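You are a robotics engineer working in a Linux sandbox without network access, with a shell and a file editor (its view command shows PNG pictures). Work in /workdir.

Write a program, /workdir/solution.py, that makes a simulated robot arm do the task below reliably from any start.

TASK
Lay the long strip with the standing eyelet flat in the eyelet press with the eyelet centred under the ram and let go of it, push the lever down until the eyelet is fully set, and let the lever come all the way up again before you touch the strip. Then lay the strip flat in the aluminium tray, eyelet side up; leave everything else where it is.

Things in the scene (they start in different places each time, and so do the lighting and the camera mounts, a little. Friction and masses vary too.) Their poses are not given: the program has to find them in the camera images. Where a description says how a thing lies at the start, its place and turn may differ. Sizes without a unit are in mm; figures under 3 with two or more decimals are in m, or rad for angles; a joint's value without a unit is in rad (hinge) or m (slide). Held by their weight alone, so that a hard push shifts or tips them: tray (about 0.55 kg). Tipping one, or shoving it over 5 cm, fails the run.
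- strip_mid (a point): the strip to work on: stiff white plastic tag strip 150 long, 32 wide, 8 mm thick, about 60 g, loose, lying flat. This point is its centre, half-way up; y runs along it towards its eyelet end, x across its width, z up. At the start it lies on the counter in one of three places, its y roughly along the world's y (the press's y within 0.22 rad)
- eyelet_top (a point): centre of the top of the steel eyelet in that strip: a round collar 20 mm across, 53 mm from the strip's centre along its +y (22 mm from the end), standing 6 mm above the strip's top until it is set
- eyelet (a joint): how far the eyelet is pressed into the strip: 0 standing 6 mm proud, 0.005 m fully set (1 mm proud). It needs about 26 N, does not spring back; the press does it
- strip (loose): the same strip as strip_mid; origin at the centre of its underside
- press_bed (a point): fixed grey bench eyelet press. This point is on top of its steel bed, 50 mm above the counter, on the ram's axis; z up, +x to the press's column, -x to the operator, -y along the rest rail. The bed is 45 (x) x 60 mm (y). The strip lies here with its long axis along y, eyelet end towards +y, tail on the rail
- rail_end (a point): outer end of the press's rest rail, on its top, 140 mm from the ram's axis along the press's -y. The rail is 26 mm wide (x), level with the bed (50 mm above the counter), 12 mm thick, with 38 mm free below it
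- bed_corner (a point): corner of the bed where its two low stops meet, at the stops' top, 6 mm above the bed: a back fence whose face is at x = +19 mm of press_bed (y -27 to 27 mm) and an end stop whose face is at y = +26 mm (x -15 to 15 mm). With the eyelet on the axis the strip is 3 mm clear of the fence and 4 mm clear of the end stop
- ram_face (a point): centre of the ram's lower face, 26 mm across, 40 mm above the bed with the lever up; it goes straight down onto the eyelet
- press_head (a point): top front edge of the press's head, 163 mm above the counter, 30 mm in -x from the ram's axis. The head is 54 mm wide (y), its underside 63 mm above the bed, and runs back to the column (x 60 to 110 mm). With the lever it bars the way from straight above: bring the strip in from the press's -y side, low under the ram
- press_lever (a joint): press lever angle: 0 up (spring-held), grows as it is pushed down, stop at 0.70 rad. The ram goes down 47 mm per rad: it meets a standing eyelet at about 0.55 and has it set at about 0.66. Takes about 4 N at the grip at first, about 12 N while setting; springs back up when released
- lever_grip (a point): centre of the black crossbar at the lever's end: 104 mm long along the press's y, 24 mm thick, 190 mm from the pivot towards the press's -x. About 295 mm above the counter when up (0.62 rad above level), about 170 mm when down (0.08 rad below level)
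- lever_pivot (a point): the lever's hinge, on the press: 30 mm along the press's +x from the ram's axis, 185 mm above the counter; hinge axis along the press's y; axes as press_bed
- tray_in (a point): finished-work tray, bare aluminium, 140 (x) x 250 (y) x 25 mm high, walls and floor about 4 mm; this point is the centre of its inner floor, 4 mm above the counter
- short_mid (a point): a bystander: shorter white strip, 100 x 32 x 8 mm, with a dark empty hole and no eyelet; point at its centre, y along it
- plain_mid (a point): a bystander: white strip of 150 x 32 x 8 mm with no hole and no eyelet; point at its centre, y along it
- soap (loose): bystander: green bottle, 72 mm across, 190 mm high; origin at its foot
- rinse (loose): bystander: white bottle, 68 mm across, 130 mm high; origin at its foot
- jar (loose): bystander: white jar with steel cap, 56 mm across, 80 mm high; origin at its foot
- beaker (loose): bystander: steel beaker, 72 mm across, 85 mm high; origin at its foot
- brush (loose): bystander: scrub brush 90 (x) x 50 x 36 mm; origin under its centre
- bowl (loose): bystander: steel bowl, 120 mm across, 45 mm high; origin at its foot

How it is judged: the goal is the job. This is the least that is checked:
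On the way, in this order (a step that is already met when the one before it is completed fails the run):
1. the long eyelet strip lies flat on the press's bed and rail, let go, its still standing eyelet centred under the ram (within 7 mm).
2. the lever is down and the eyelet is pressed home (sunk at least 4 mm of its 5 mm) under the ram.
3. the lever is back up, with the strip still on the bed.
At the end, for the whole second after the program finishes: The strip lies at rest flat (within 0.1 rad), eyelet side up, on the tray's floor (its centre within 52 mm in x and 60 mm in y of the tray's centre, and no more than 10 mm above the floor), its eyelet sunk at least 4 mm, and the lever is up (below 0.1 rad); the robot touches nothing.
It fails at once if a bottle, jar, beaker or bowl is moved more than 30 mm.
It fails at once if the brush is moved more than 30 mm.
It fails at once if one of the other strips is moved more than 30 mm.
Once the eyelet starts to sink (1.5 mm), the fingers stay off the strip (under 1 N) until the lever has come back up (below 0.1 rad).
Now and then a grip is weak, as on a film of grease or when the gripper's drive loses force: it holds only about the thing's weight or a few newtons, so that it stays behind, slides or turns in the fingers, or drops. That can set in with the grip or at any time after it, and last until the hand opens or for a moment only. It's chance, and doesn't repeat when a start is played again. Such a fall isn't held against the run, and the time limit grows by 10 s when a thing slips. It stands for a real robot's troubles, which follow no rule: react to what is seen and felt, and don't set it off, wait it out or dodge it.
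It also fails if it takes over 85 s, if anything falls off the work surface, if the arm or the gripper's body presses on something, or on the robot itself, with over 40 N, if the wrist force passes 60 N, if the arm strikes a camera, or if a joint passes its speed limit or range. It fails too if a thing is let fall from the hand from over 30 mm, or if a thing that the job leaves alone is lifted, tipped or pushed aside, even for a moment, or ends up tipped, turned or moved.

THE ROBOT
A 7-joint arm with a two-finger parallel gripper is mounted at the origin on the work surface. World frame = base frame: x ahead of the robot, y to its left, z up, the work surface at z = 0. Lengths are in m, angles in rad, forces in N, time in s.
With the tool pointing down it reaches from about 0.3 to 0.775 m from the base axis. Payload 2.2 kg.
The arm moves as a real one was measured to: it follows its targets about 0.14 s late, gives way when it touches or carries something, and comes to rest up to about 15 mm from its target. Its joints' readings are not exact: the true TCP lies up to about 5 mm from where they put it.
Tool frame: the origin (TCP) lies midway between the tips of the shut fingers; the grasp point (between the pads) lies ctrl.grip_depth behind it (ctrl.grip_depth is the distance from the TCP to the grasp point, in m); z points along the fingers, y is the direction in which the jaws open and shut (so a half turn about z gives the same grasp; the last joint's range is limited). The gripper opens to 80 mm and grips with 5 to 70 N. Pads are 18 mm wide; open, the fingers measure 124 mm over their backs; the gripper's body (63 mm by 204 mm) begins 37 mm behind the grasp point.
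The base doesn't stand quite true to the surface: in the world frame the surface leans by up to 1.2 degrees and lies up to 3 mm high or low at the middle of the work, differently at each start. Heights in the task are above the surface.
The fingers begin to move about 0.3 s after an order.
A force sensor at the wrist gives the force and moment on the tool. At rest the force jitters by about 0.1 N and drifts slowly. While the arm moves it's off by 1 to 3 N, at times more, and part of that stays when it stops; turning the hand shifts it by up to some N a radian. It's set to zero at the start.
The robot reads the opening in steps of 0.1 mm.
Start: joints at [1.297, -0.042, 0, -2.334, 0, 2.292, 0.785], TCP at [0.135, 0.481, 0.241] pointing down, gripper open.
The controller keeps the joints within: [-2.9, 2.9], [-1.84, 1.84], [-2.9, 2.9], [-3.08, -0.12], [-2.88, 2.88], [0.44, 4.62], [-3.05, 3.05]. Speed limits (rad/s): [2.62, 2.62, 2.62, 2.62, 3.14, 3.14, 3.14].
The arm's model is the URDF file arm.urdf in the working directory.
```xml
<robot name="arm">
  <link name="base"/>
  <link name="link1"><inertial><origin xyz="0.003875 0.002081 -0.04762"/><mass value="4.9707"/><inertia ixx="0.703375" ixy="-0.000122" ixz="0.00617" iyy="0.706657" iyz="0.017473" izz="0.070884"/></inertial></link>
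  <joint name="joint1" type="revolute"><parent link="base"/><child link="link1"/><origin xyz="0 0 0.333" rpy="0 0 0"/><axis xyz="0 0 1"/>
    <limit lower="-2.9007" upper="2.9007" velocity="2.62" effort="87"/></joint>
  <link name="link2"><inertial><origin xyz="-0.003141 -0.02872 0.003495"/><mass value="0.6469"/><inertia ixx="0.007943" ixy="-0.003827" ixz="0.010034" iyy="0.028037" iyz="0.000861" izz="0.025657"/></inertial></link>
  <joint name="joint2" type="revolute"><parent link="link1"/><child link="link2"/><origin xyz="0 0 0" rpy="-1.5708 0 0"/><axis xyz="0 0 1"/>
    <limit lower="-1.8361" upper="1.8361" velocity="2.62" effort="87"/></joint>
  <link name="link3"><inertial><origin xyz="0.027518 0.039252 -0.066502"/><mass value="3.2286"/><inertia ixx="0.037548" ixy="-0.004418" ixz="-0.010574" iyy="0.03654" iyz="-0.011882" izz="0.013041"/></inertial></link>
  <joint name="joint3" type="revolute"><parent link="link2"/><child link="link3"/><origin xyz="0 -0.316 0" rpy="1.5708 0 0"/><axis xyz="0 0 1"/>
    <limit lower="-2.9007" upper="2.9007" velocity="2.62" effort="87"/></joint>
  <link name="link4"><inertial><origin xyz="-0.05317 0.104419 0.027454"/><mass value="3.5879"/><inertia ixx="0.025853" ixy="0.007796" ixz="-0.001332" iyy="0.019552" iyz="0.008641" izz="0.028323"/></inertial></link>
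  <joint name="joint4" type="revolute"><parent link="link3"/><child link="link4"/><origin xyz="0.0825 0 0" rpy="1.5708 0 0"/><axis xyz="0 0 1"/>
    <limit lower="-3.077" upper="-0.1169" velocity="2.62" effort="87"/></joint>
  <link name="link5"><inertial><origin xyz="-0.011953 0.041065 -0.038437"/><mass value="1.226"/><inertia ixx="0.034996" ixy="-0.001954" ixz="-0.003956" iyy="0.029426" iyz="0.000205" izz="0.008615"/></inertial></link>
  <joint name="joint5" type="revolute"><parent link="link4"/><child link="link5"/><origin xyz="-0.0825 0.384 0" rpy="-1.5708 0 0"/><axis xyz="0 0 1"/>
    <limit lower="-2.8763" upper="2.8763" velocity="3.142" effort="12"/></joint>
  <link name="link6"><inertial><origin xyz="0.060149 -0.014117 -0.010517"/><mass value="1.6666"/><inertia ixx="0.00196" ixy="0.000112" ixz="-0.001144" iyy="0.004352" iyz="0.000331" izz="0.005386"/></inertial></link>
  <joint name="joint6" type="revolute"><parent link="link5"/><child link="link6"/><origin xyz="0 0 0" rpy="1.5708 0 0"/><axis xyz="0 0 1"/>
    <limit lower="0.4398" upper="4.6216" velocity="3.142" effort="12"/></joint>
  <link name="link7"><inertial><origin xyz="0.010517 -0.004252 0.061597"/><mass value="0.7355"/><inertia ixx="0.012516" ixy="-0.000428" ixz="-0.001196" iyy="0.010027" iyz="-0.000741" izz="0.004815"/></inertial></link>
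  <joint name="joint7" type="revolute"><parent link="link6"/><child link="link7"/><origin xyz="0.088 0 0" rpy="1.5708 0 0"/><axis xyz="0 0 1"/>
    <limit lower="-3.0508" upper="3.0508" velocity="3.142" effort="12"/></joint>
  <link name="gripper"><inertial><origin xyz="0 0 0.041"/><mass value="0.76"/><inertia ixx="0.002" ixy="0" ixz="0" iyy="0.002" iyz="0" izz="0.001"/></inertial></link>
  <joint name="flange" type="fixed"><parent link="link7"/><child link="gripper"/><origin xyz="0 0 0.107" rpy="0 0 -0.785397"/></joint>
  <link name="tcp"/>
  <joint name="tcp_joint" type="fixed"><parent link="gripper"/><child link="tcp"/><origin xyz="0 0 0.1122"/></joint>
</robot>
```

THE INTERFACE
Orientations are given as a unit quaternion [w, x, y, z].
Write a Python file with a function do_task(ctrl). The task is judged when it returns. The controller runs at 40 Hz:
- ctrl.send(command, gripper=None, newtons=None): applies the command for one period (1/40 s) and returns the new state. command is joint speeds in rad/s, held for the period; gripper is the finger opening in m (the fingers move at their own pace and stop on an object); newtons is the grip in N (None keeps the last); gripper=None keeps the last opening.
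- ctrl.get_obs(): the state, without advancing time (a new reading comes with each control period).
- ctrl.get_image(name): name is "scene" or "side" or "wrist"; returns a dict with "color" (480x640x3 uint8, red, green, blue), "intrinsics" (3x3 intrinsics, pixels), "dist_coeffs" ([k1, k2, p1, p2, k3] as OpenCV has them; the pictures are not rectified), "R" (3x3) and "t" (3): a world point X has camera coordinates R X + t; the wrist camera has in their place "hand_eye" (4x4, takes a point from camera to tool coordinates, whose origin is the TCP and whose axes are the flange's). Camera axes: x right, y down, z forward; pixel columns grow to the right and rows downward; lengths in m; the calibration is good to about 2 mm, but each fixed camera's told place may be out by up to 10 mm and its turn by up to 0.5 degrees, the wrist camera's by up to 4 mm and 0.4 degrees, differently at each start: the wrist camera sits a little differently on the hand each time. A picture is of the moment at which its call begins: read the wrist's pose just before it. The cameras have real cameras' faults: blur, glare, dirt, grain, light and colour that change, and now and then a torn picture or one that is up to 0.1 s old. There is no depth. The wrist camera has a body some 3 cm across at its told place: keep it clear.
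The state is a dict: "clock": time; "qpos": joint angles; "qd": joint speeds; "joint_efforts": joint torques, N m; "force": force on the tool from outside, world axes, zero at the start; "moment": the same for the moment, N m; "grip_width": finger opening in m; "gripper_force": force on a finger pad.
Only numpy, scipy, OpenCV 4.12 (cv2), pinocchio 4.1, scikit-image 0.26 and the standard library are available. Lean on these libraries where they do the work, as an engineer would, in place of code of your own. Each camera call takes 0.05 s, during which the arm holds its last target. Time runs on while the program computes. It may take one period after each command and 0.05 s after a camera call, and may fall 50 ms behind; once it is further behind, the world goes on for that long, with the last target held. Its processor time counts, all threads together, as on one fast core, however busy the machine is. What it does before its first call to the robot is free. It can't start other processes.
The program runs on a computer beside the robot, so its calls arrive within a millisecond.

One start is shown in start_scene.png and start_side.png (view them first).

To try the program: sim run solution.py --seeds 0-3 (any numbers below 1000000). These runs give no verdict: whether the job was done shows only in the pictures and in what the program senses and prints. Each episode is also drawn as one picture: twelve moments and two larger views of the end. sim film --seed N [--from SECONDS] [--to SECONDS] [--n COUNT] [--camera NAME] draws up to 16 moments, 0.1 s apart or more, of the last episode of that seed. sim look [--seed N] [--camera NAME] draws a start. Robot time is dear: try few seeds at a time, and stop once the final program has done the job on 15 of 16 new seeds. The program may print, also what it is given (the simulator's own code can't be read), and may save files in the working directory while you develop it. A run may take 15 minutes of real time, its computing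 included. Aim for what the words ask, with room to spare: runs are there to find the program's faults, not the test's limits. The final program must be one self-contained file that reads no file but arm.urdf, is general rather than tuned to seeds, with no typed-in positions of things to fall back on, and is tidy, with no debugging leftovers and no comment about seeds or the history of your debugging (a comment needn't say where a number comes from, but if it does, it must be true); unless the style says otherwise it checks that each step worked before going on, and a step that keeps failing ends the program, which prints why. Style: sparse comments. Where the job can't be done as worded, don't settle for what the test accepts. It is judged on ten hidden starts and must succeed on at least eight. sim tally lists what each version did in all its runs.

View /workdir/start_scene.png

View /workdir/start_side.png

```bash
cd /workdir; ls -la; sim --help; sim run --help; sim look --help; sim film --help; nproc; python3 -c "import sys; print(sys.version)"
```

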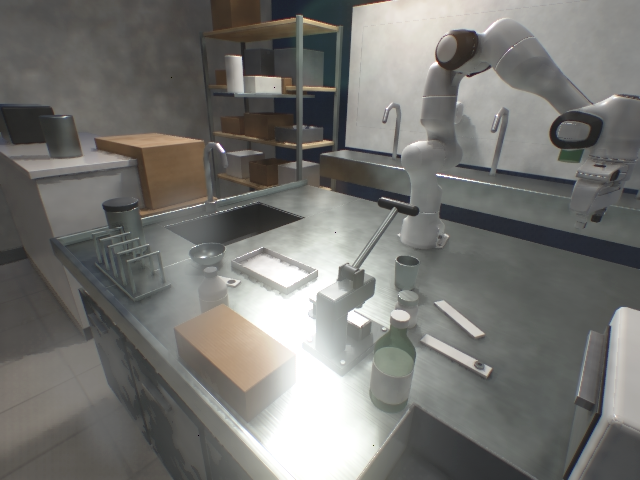

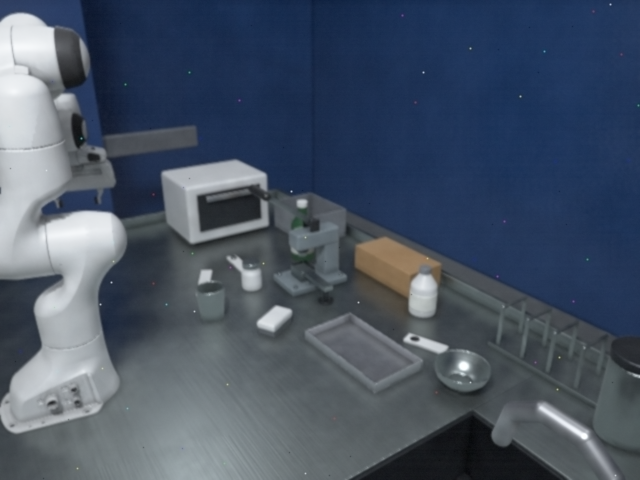

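```text
total 648
drwxr-xr-x  3 agent agent   4096 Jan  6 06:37 .
drwxr-xr-x 23 root  root    4096 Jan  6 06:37 ..
-rw-r--r--  1 agent agent   3568 Jan  1  1970 arm.urdf
drwxr-xr-x  2 agent agent   4096 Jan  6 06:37 pics
-rw-r--r--  1 agent agent 339252 Jan  1  1970 start_scene.png
-rw-r--r--  1 agent agent 304240 Jan  1  1970 start_side.png
usage: sim [-h] {run,look,film,tally} ...

positional arguments:
  {run,look,film,tally}

options:
  -h, --help            show this help message and exit
usage: sim run [-h] [--seeds SEEDS] [--film] program

positional arguments:
  program

options:
  -h, --help     show this help message and exit
  --seeds SEEDS
  --film
usage: sim look [-h] [--seed SEED] [--camera CAMERA]

options:
  -h, --help       show this help message and exit
  --seed SEED
  --camera CAMERA
usage: sim film [-h] [--seed SEED] [--from START] [--to STOP] [--n N]
                [--camera CAMERA]

options:
  -h, --help       show this help message and exit
  --seed SEED
  --from START
  --to STOP
  --n N
  --camera CAMERA
4
3.13.15 (main, Aug  5 2026, 12:25:43) [GCC 15.3.0]
```

```bash
cd /workdir; for s in 0 1 2 3; do sim look --seed $s; done; sim look --seed 0 --camera wrist; ls pics; sim tally; cat arm.urdf | head -5; python3 -c "import cv2, pinocchio, skimage, scipy; print('ok')"; python3 -c "import matplotlib"
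```

```text
picture: /workdir/pics/look_1.png
picture: /workdir/pics/look_2.png
picture: /workdir/pics/look_3.png
picture: /workdir/pics/look_4.png
picture: /workdir/pics/look_5.png
look_1.png
look_2.png
look_3.png
look_4.png
look_5.png
no runs yet
<robot name="arm">
  <link name="base"/>
  <link name="link1"><inertial><origin xyz="0.003875 0.002081 -0.04762"/><mass value="4.9707"/><inertia ixx="0.703375" ixy="-0.000122" ixz="0.00617" iyy="0.706657" iyz="0.017473" izz="0.070884"/></inertial></link>
  <joint name="joint1" type="revolute"><parent link="base"/><child link="link1"/><origin xyz="0 0 0.333" rpy="0 0 0"/><axis xyz="0 0 1"/>
    <limit lower="-2.9007" upper="2.9007" velocity="2.62" effort="87"/></joint>
ok
Traceback (most recent call last):
  File "<string>", line 1, in <module>
    import matplotlib
ModuleNotFoundError: No module named 'matplotlib'
```

View /workdir/pics/look_1.png

View /workdir/pics/look_2.png

View /workdir/pics/look_3.png

View /workdir/pics/look_4.png

View /workdir/pics/look_5.png

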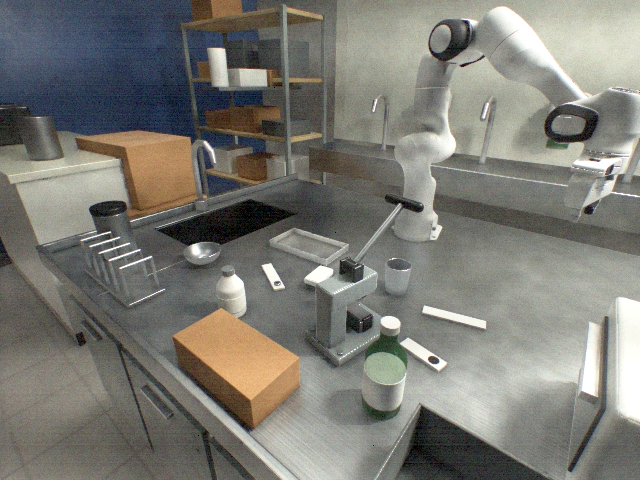

